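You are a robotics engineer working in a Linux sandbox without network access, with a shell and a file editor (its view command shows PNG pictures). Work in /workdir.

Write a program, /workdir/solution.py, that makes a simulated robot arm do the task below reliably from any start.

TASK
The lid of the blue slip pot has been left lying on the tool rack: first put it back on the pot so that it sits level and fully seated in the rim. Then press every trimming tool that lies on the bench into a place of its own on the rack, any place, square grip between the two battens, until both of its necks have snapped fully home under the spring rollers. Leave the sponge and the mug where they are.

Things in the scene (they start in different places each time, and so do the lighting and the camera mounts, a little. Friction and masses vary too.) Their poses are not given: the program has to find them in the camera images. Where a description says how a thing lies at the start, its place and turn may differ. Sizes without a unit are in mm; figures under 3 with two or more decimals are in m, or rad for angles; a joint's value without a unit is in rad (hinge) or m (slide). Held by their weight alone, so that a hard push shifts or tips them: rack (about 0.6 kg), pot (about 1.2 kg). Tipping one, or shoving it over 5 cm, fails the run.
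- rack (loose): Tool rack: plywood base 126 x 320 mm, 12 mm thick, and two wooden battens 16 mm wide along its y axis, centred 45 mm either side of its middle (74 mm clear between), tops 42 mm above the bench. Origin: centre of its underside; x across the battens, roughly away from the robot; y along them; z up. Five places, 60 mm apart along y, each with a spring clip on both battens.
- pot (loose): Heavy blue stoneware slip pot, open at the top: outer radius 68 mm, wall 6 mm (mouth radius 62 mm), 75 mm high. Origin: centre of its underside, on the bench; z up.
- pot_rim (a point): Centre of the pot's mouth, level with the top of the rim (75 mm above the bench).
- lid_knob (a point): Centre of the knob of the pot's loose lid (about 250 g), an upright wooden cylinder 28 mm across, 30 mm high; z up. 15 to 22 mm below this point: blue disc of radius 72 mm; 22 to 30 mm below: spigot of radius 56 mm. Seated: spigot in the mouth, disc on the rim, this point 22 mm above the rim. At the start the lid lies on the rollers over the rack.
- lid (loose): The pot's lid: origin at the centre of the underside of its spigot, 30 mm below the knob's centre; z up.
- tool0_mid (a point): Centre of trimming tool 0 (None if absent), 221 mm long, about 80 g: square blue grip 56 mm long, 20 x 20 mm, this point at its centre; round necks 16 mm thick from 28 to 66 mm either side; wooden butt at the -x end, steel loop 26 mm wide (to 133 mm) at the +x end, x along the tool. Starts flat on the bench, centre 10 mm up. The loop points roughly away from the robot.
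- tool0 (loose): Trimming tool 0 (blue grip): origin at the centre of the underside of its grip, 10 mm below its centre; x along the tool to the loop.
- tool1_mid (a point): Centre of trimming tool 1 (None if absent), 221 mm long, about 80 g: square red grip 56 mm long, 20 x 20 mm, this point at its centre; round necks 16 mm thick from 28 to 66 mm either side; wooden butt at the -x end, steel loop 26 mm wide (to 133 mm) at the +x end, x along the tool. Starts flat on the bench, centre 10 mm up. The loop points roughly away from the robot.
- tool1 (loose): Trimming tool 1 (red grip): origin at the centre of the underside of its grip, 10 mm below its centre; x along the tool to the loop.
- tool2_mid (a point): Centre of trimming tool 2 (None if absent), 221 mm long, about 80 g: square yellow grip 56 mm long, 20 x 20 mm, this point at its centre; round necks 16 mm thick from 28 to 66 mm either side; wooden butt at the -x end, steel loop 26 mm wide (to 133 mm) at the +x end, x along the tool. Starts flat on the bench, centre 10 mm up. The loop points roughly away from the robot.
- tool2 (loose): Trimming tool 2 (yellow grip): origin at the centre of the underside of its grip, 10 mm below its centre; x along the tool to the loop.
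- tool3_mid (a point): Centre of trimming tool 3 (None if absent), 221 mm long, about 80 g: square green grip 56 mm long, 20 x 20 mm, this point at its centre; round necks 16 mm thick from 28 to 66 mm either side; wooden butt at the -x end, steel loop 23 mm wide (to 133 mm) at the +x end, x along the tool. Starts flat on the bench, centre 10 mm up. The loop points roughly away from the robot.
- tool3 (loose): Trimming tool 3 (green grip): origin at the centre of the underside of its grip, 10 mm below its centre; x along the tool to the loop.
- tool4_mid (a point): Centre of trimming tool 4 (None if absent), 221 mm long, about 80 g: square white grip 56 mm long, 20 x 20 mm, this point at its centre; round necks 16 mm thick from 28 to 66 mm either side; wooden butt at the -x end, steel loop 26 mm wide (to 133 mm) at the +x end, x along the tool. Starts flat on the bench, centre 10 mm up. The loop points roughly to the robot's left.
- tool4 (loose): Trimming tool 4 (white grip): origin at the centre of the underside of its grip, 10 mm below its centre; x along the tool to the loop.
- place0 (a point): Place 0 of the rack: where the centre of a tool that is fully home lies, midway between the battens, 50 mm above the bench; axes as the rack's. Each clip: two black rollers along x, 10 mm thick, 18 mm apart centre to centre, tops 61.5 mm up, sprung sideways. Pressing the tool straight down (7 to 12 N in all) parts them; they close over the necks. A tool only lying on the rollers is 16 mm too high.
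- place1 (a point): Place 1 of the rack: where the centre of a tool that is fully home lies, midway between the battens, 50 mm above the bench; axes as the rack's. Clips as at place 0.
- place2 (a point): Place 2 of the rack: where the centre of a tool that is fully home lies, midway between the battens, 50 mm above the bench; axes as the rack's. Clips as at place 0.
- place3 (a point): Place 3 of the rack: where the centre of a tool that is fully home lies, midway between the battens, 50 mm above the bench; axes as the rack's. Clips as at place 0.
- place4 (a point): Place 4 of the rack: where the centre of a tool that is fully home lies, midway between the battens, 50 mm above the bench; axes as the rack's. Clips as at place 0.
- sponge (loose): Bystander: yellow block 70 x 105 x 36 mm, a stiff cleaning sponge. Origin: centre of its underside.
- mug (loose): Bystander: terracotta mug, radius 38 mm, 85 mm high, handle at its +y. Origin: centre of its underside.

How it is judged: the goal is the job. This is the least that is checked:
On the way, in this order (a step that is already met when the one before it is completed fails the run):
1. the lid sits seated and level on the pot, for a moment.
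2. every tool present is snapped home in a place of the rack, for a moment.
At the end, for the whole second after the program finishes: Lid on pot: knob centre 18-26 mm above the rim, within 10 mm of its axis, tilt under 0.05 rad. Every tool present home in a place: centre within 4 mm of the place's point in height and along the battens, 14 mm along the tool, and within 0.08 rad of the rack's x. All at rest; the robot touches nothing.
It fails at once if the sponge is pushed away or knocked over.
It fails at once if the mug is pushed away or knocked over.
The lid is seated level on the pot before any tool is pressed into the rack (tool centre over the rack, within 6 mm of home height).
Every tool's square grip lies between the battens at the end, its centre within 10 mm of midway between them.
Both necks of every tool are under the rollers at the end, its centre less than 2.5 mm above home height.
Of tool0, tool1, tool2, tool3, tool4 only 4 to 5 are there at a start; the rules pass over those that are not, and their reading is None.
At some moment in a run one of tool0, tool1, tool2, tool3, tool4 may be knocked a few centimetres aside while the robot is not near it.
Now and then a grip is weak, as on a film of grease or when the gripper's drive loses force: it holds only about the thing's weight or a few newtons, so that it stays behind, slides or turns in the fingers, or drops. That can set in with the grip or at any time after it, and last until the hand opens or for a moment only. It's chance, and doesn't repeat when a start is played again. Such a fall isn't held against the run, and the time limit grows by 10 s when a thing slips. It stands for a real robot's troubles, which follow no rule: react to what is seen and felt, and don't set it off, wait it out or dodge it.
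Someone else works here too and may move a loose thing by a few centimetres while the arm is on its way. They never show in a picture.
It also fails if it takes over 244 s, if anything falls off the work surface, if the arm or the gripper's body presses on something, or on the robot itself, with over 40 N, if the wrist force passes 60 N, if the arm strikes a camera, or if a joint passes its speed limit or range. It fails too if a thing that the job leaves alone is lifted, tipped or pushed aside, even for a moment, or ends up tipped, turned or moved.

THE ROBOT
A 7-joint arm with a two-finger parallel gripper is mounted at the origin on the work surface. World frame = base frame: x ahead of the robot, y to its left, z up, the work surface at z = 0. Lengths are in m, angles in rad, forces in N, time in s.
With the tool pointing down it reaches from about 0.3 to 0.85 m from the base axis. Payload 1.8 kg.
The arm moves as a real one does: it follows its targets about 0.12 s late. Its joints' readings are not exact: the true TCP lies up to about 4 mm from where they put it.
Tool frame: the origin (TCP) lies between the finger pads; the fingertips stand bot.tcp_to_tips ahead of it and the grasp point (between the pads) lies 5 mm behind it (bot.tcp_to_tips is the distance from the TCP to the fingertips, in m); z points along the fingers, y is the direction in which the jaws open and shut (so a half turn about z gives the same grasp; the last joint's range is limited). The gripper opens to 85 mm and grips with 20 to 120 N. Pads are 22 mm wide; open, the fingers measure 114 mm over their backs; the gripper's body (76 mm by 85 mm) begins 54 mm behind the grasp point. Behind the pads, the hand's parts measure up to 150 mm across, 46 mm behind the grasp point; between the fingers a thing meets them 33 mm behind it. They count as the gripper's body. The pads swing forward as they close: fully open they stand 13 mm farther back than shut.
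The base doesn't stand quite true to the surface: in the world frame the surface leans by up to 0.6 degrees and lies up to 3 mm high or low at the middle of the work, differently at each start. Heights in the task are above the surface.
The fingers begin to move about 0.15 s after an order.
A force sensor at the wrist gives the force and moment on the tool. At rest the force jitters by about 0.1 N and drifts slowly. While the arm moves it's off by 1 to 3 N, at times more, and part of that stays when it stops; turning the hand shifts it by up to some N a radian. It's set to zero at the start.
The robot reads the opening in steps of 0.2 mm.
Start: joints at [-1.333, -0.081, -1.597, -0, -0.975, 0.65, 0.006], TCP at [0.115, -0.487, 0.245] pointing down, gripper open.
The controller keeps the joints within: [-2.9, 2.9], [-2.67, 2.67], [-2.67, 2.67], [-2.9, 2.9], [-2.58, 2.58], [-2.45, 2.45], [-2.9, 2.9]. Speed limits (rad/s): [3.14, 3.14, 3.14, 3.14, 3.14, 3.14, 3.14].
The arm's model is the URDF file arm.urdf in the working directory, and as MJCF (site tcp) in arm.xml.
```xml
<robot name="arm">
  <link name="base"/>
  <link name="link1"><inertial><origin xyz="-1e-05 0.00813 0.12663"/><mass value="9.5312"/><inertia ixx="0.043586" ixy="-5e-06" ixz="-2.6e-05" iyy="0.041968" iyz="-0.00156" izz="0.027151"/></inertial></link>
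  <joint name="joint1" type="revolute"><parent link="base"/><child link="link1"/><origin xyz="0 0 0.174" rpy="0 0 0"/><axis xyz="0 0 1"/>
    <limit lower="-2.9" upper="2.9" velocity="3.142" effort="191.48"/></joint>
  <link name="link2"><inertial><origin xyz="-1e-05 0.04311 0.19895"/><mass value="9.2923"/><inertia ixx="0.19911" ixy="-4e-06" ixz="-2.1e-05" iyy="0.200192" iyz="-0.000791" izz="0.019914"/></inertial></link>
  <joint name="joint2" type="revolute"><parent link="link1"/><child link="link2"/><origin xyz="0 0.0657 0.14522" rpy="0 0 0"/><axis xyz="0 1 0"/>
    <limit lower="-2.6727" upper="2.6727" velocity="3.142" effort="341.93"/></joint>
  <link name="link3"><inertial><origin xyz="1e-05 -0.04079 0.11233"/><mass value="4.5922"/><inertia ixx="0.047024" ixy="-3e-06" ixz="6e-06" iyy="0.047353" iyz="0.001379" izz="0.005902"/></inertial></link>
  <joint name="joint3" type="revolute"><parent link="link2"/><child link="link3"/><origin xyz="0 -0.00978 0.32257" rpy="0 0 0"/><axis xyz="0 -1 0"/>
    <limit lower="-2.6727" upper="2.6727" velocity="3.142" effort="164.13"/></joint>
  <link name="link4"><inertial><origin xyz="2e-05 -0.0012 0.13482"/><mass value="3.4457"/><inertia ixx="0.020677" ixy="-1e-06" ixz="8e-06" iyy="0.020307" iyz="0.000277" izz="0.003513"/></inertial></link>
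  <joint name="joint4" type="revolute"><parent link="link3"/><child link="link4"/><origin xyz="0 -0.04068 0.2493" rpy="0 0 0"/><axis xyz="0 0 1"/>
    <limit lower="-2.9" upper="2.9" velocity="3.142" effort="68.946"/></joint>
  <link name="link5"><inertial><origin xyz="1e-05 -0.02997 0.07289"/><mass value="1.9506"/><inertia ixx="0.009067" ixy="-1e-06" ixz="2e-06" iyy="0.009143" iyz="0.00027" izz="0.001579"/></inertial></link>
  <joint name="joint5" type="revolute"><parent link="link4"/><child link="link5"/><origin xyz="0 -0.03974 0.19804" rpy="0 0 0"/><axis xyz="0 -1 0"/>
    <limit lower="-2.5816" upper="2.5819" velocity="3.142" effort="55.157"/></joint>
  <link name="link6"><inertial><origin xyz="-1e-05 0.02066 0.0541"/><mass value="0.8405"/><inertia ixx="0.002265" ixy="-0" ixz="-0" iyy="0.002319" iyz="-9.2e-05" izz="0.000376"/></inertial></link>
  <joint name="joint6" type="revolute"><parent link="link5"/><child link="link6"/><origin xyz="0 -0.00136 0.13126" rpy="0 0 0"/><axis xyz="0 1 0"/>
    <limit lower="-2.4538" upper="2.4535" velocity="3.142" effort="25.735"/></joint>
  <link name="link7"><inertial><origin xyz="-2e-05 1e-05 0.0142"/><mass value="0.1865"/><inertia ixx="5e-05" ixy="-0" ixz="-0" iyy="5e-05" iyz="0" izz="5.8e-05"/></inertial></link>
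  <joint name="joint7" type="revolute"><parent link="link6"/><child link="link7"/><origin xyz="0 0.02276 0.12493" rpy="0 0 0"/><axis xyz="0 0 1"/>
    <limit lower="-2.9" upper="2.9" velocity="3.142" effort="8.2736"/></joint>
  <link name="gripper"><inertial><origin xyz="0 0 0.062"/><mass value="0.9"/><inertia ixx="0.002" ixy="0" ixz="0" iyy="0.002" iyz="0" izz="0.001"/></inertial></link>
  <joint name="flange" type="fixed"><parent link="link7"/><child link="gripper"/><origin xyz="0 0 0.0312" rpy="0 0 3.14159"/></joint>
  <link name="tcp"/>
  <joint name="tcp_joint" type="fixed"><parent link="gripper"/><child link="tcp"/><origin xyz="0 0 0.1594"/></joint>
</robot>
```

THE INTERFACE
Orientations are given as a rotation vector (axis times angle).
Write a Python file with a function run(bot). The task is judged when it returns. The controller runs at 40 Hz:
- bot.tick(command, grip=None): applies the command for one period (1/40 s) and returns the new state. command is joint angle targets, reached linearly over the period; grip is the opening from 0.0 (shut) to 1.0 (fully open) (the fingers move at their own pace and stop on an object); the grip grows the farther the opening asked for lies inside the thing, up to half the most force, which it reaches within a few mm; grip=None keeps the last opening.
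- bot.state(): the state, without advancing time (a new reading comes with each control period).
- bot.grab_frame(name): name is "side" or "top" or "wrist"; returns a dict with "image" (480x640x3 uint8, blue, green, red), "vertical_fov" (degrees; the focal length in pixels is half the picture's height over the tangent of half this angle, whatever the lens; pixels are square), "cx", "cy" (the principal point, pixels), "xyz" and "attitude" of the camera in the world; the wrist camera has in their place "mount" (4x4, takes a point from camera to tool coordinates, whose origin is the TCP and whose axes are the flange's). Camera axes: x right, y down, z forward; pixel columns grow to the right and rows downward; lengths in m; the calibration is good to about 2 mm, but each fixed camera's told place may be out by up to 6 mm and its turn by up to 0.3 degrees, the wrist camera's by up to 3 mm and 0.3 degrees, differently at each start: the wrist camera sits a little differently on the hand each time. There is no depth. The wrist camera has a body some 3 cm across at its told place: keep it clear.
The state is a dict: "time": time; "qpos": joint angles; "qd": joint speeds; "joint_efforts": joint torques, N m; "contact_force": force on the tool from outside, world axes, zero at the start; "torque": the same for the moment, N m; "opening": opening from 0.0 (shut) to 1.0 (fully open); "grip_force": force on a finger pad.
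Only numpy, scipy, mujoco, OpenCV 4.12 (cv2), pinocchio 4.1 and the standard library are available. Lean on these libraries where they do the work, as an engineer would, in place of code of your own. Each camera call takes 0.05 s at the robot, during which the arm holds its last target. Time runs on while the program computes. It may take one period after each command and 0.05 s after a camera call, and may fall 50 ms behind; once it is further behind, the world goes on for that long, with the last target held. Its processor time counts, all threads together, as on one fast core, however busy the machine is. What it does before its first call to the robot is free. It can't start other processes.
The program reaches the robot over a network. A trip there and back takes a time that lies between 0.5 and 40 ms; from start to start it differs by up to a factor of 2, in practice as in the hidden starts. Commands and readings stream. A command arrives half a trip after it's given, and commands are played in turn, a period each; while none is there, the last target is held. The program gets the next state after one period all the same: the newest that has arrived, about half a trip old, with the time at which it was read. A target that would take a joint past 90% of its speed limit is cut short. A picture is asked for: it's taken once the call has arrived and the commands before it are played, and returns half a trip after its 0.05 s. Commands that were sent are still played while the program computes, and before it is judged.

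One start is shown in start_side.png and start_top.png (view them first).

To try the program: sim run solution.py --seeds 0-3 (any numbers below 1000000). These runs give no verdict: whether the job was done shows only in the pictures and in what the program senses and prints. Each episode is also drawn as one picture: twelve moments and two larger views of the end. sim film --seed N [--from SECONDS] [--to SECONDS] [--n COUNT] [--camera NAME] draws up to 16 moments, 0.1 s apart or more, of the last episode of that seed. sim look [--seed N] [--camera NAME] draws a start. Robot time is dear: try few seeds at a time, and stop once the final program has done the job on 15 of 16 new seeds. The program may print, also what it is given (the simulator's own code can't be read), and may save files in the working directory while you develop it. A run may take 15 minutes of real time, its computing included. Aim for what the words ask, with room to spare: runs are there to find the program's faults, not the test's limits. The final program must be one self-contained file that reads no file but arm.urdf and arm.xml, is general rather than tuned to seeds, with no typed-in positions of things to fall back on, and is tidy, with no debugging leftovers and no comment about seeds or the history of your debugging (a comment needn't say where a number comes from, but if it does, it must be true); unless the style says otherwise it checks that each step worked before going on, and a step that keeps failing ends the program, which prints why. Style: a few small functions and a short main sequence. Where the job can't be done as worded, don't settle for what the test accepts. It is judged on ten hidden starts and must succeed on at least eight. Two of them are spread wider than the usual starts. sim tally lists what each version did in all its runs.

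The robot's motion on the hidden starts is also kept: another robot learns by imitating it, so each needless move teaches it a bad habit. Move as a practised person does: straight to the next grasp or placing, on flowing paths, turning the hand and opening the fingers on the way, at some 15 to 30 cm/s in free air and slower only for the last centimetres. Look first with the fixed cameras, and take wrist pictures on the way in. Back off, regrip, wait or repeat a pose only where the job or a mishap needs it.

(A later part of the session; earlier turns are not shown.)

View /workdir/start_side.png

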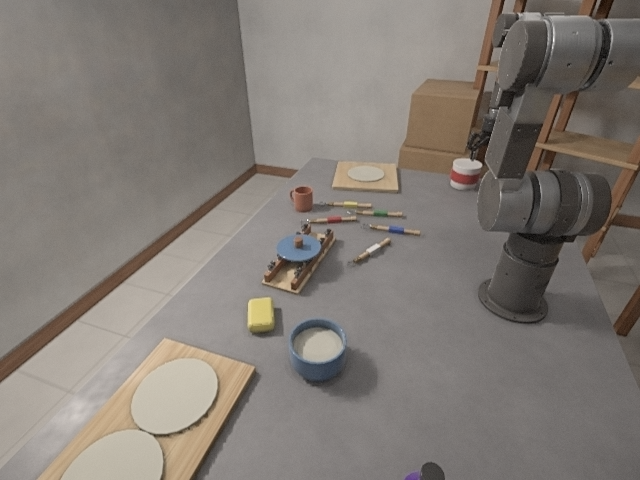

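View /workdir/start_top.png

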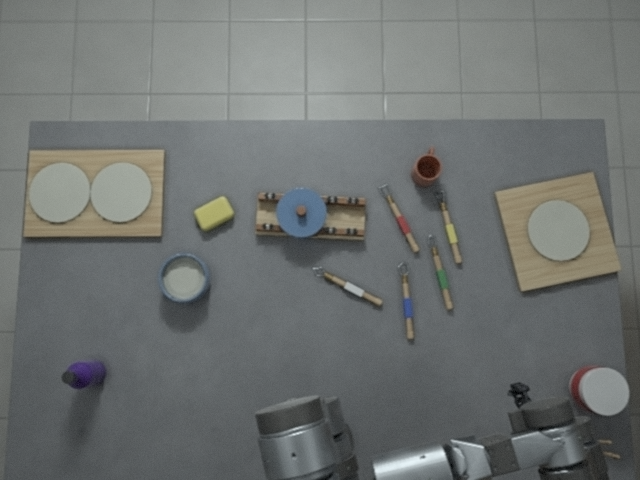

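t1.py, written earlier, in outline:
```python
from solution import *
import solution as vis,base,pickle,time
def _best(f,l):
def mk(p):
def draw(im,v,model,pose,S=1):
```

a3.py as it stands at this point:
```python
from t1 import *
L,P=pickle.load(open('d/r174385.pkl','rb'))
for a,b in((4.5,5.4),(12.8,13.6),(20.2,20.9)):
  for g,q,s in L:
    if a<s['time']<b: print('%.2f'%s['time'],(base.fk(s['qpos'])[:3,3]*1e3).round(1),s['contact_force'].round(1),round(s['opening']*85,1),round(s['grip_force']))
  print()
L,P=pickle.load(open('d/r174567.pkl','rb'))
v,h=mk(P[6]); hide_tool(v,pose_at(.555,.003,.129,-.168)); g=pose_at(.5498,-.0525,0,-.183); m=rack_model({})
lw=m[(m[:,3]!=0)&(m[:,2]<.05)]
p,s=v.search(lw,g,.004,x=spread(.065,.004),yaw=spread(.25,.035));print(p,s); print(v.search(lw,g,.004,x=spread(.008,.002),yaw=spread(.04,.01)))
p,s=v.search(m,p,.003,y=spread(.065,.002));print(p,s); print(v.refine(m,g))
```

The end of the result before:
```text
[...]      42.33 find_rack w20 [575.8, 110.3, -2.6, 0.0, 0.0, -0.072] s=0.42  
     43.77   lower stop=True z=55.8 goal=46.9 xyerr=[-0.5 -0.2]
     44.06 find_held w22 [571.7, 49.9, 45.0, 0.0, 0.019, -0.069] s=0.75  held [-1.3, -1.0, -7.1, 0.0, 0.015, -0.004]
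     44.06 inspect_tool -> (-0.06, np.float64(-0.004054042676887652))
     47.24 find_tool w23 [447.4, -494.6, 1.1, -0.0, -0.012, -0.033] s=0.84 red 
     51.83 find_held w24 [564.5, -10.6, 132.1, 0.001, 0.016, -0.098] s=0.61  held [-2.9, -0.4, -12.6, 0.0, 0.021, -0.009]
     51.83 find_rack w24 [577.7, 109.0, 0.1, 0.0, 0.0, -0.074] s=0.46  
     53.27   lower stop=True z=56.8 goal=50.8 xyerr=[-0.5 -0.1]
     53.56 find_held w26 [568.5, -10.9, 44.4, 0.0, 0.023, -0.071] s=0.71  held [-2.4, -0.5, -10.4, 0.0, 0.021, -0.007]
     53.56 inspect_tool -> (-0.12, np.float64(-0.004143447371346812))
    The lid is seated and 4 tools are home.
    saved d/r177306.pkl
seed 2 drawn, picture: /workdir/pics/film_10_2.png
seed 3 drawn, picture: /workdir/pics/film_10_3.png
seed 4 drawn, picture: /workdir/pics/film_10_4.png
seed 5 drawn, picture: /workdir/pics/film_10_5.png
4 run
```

```bash
cd /workdir; cat > a3.py <<'E'
from t1 import *
import sys
L,P=pickle.load(open(sys.argv[1],'rb')); a,b=map(float,sys.argv[2:4])
for g,q,s in L[::int(sys.argv[4]) if len(sys.argv)>4 else 1]:
    if a<s['time']<b: print('%.2f'%s['time'],(base.fk(s['qpos'])[:3,3]*1e3).round(1),s['contact_force'].round(1),round(s['opening']*85,1),round(s['grip_force'],1))
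E
python a3.py d/r177393.pkl 14.1 14.7; echo; python a3.py d/r177393.pkl 30.4 31.4 2; echo;  python a3.py d/r177306.pkl 5.4 6.6 2; python a3.py d/r177065.pkl 7.08 7.12;python a3.py d/r177261.pkl 6.18 6.22
cat > a5.py <<'E'
from t1 import *
out=[]
for f,i,c,g in [('d/r177065.pkl',9,'yellow',pose_at(.406,-.3169,.003,.49)),('d/r177306.pkl',12,'yellow',pose_at(.6239,-.2804,.002,.238)),('d/r177306.pkl',8,'blue',pose_at(.4708,-.1029,.003,.083)),('d/r177065.pkl',13,'red',pose_at(.5569,-.3663,.0035,.212))]:
    p=pickle.load(open(f,'rb'))[1][i]; v,h=mk(p); m=tool_model(c); r=find_tool(v,c,g,.05); print(r)
    im=cv2.resize(p['image'][0:400,240:400],None,fx=3,fy=3,interpolation=cv2.INTER_CUBIC)
    for u in v.project(to_world(r,v.outline(m,r))): cv2.circle(im,(int((u[0]+.5-240)*3),int((u[1]+.5)*3)),2,(0,255,0),-1)
    out.append(im)
cv2.imwrite('m.png',np.hstack(out))
E
python a5.py
```

View /workdir/m.png

```text
14.11 [ 491.4 -134.6   18.6] [1.5 0.  0.3] 38.0 0.0
14.13 [ 491.4 -134.6   18.6] [ 1.4 -0.   0.4] 36.6 0.0
14.16 [ 491.3 -134.5   18.6] [1.5 0.1 0.2] 33.3 0.0
14.18 [ 491.3 -134.5   18.6] [1.4 0.  0.2] 29.6 0.0
14.21 [ 491.5 -134.7   18.6] [ 1.1 -2.9 14.1] 26.1 8.4
14.23 [ 492.1 -134.8   19. ] [1.8 0.8 0.9] 22.4 0.0
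14.26 [ 492.3 -134.8   19.3] [ 0.5  0.1 24.5] 19.0 44.4
14.28 [ 492.6 -134.8   19.6] [ 0.6 -0.6  0.6] 18.5 62.6
14.31 [ 493.  -134.6   19.3] [ 1.8 -0.2 31. ] 18.5 67.7
14.33 [ 492.8 -134.7   19.4] [1.1 0.2 1.2] 18.5 62.9
14.36 [ 492.8 -134.8   19.4] [2.  0.5 3.2] 18.5 63.3
14.38 [ 492.7 -134.8   19.4] [1.5 0.3 7.5] 18.5 63.8
14.41 [ 492.7 -134.8   19.4] [ 0.8 -0.5 11.2] 18.5 64.2
14.43 [ 492.7 -134.8   19.4] [ 0.3 -0.6 13.9] 18.5 64.6
14.46 [ 492.7 -134.8   19.4] [ 0.2 -0.4 15.3] 18.5 64.7
14.48 [ 492.7 -134.8   19.4] [ 0.1 -0.5 15.2] 18.5 64.7
14.51 [ 492.7 -134.8   19.4] [ 0.  -0.9 14.1] 18.5 64.6
14.53 [ 492.7 -134.8   19.4] [ 0.2 -0.9 13. ] 18.5 64.5
14.56 [ 492.7 -134.8   19.4] [ 0.6 -1.  11.5] 18.5 64.4
14.58 [ 492.7 -134.8   19.4] [ 1.  -1.1  9.5] 18.5 64.2
14.61 [ 492.7 -134.8   19.4] [ 1.8 -1.3  5.3] 18.5 63.6
14.63 [ 492.4 -134.5   19.4] [2.9 0.1 0.3] 18.5 62.9
14.66 [ 491.1 -134.1   19.7] [ 2.6 -0.2 -1.6] 18.5 62.8
14.68 [ 489.2 -133.4   20.6] [ 1.   0.6 -3.1] 18.5 62.8

30.45 [ 438.6 -333.9   22. ] [ 1.3  0.3 -0.3] 38.0 0.0
30.50 [ 438.5 -333.8   21.8] [ 1.2  0.3 -0.3] 33.3 0.0
30.55 [ 438.1 -333.5   21.5] [ 0.8  0.3 -0.3] 26.1 0.0
30.60 [ 437.8 -333.2   21.3] [-0.1  1.3 25.6] 18.8 43.0
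30.65 [ 438.8 -334.1   21.9] [ 2.6 -0.6 -0.2] 18.5 63.0
30.70 [ 438.5 -333.8   21.5] [ 1.7 -0.3 -0.9] 18.5 63.2
30.75 [ 438.2 -333.7   21.4] [0.8 0.2 8.1] 18.5 64.5
30.80 [ 438.3 -333.7   21.4] [ 1.2 -0.2  1.8] 18.5 63.7
30.85 [ 438.3 -333.7   21.4] [ 1.2 -0.1 -0.6] 19.0 47.1
30.90 [ 438.  -333.5   21.1] [ 1.5 -0.7 -0.7] 19.7 8.4
30.95 [ 436.4 -332.2   22.1] [ 2.  -0.4 -1.7] 19.7 3.7
31.00 [ 433.8 -330.4   25.7] [ 0.4  0.1 -2.1] 19.7 3.2
31.05 [ 432.3 -329.1   31.9] [ 0.6  0.9 -1.6] 19.7 2.6
31.10 [ 432.2 -329.    41.3] [ 1.6  1.2 -2.1] 19.6 0.0
31.15 [ 433.7 -330.2   53.7] [ 1.6  1.3 -0.5] 11.9 0.0
31.20 [ 435.8 -331.7   67.7] [ 1.3 -0.1  0.7] 3.9 0.0
31.25 [ 437.1 -332.7   81.8] [ 1.8 -0.7  1.1] 0.2 0.0
31.30 [ 437.7 -333.2   95.4] [ 0.9 -0.5  1.2] 0.0 0.0
31.35 [ 438.1 -333.4  107.8] [1.1 0.3 0.6] 4.8 0.0

5.43 [574.2 149.2  96. ] [ 0.6 -1.1 -0.1] 48.1 0.0
5.48 [574.3 149.2  96. ] [ 0.6 -1.3 -0.2] 40.7 0.0
5.53 [574.3 149.2  96.1] [ 0.7 -1.3 -0.2] 33.2 0.0
5.58 [574.  149.2  96.2] [-0.8 -1.5  9.9] 26.2 57.1
5.63 [574.9 149.3  96.4] [ 1.6 -1.3  0.4] 26.1 59.2
5.68 [574.9 149.3  96.3] [ 1.  -1.2  0.7] 26.1 59.4
5.73 [574.9 149.3  96.3] [ 1.2 -1.5  2.3] 26.1 59.3
5.78 [574.9 149.3  96.3] [ 1.1 -1.5  2.2] 26.1 59.5
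5.83 [574.8 149.3  96.2] [ 1.1 -1.4 -1.1] 26.8 30.8
5.88 [574.6 149.2  95.9] [ 1.4 -1.2  0.4] 27.5 8.0
5.93 [573.3 148.9  96.3] [ 1.9 -0.8 -1.2] 27.6 5.4
5.98 [569.8 148.   99.1] [-0.3 -1.6 -1.7] 27.6 4.9
6.03 [568.5 147.7 106. ] [ 0.  -1.9 -2.4] 27.6 3.6
6.08 [569.4 148.6 116.4] [ 0.1 -1.7 -1. ] 27.6 1.4
6.13 [571.3 151.1 128. ] [ 1.4 -1.7  0. ] 23.3 0.0
6.18 [571.4 155.3 138.5] [ 1.8 -3.2  1.2] 15.3 0.0
6.23 [568.4 161.4 146.1] [ 1.2 -2.   0.8] 7.3 0.0
6.28 [563.1 169.6 151.1] [-0.8 -1.7  0.2] 0.6 0.0
6.33 [558.1 179.3 155. ] [ 0.5 -0.9  0.2] 1.4 0.0
6.38 [551.7 188.6 157.1] [0.3 0.3 0.2] 8.3 0.0
6.43 [545.  196.5 157.4] [-0.1 -0.3 -0.3] 15.7 0.0
6.48 [539.9 202.3 157. ] [ 0.4 -1.  -0.2] 23.3 0.0
6.53 [536.8 206.  156.1] [ 0.2 -0.3 -0.7] 30.7 0.0
6.58 [534.9 207.6 155.1] [ 0.1 -1.  -0.1] 38.1 0.0
7.08 [477.  300.7 160.7] [-0.3  0.5 -1.5] 26.1 59.1
7.11 [474.9 306.7 160.7] [ 0.4  0.8 -1.1] 26.1 59.1
6.18 [487.2 142.2 158.7] [ 0.1 -1.4 -2.9] 26.1 59.2
6.21 [485.3 148.4 158.9] [-1.  -1.1 -2.4] 26.1 59.2
[ 0.4051 -0.3172  0.0072 -0.     -0.0049  0.4906]
[ 0.6232 -0.2806  0.0044  0.      0.0019  0.238 ]
[ 0.4704 -0.1029  0.0014  0.     -0.0028  0.0826]
[ 0.5561 -0.3664  0.0011 -0.     -0.009   0.2129]
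```

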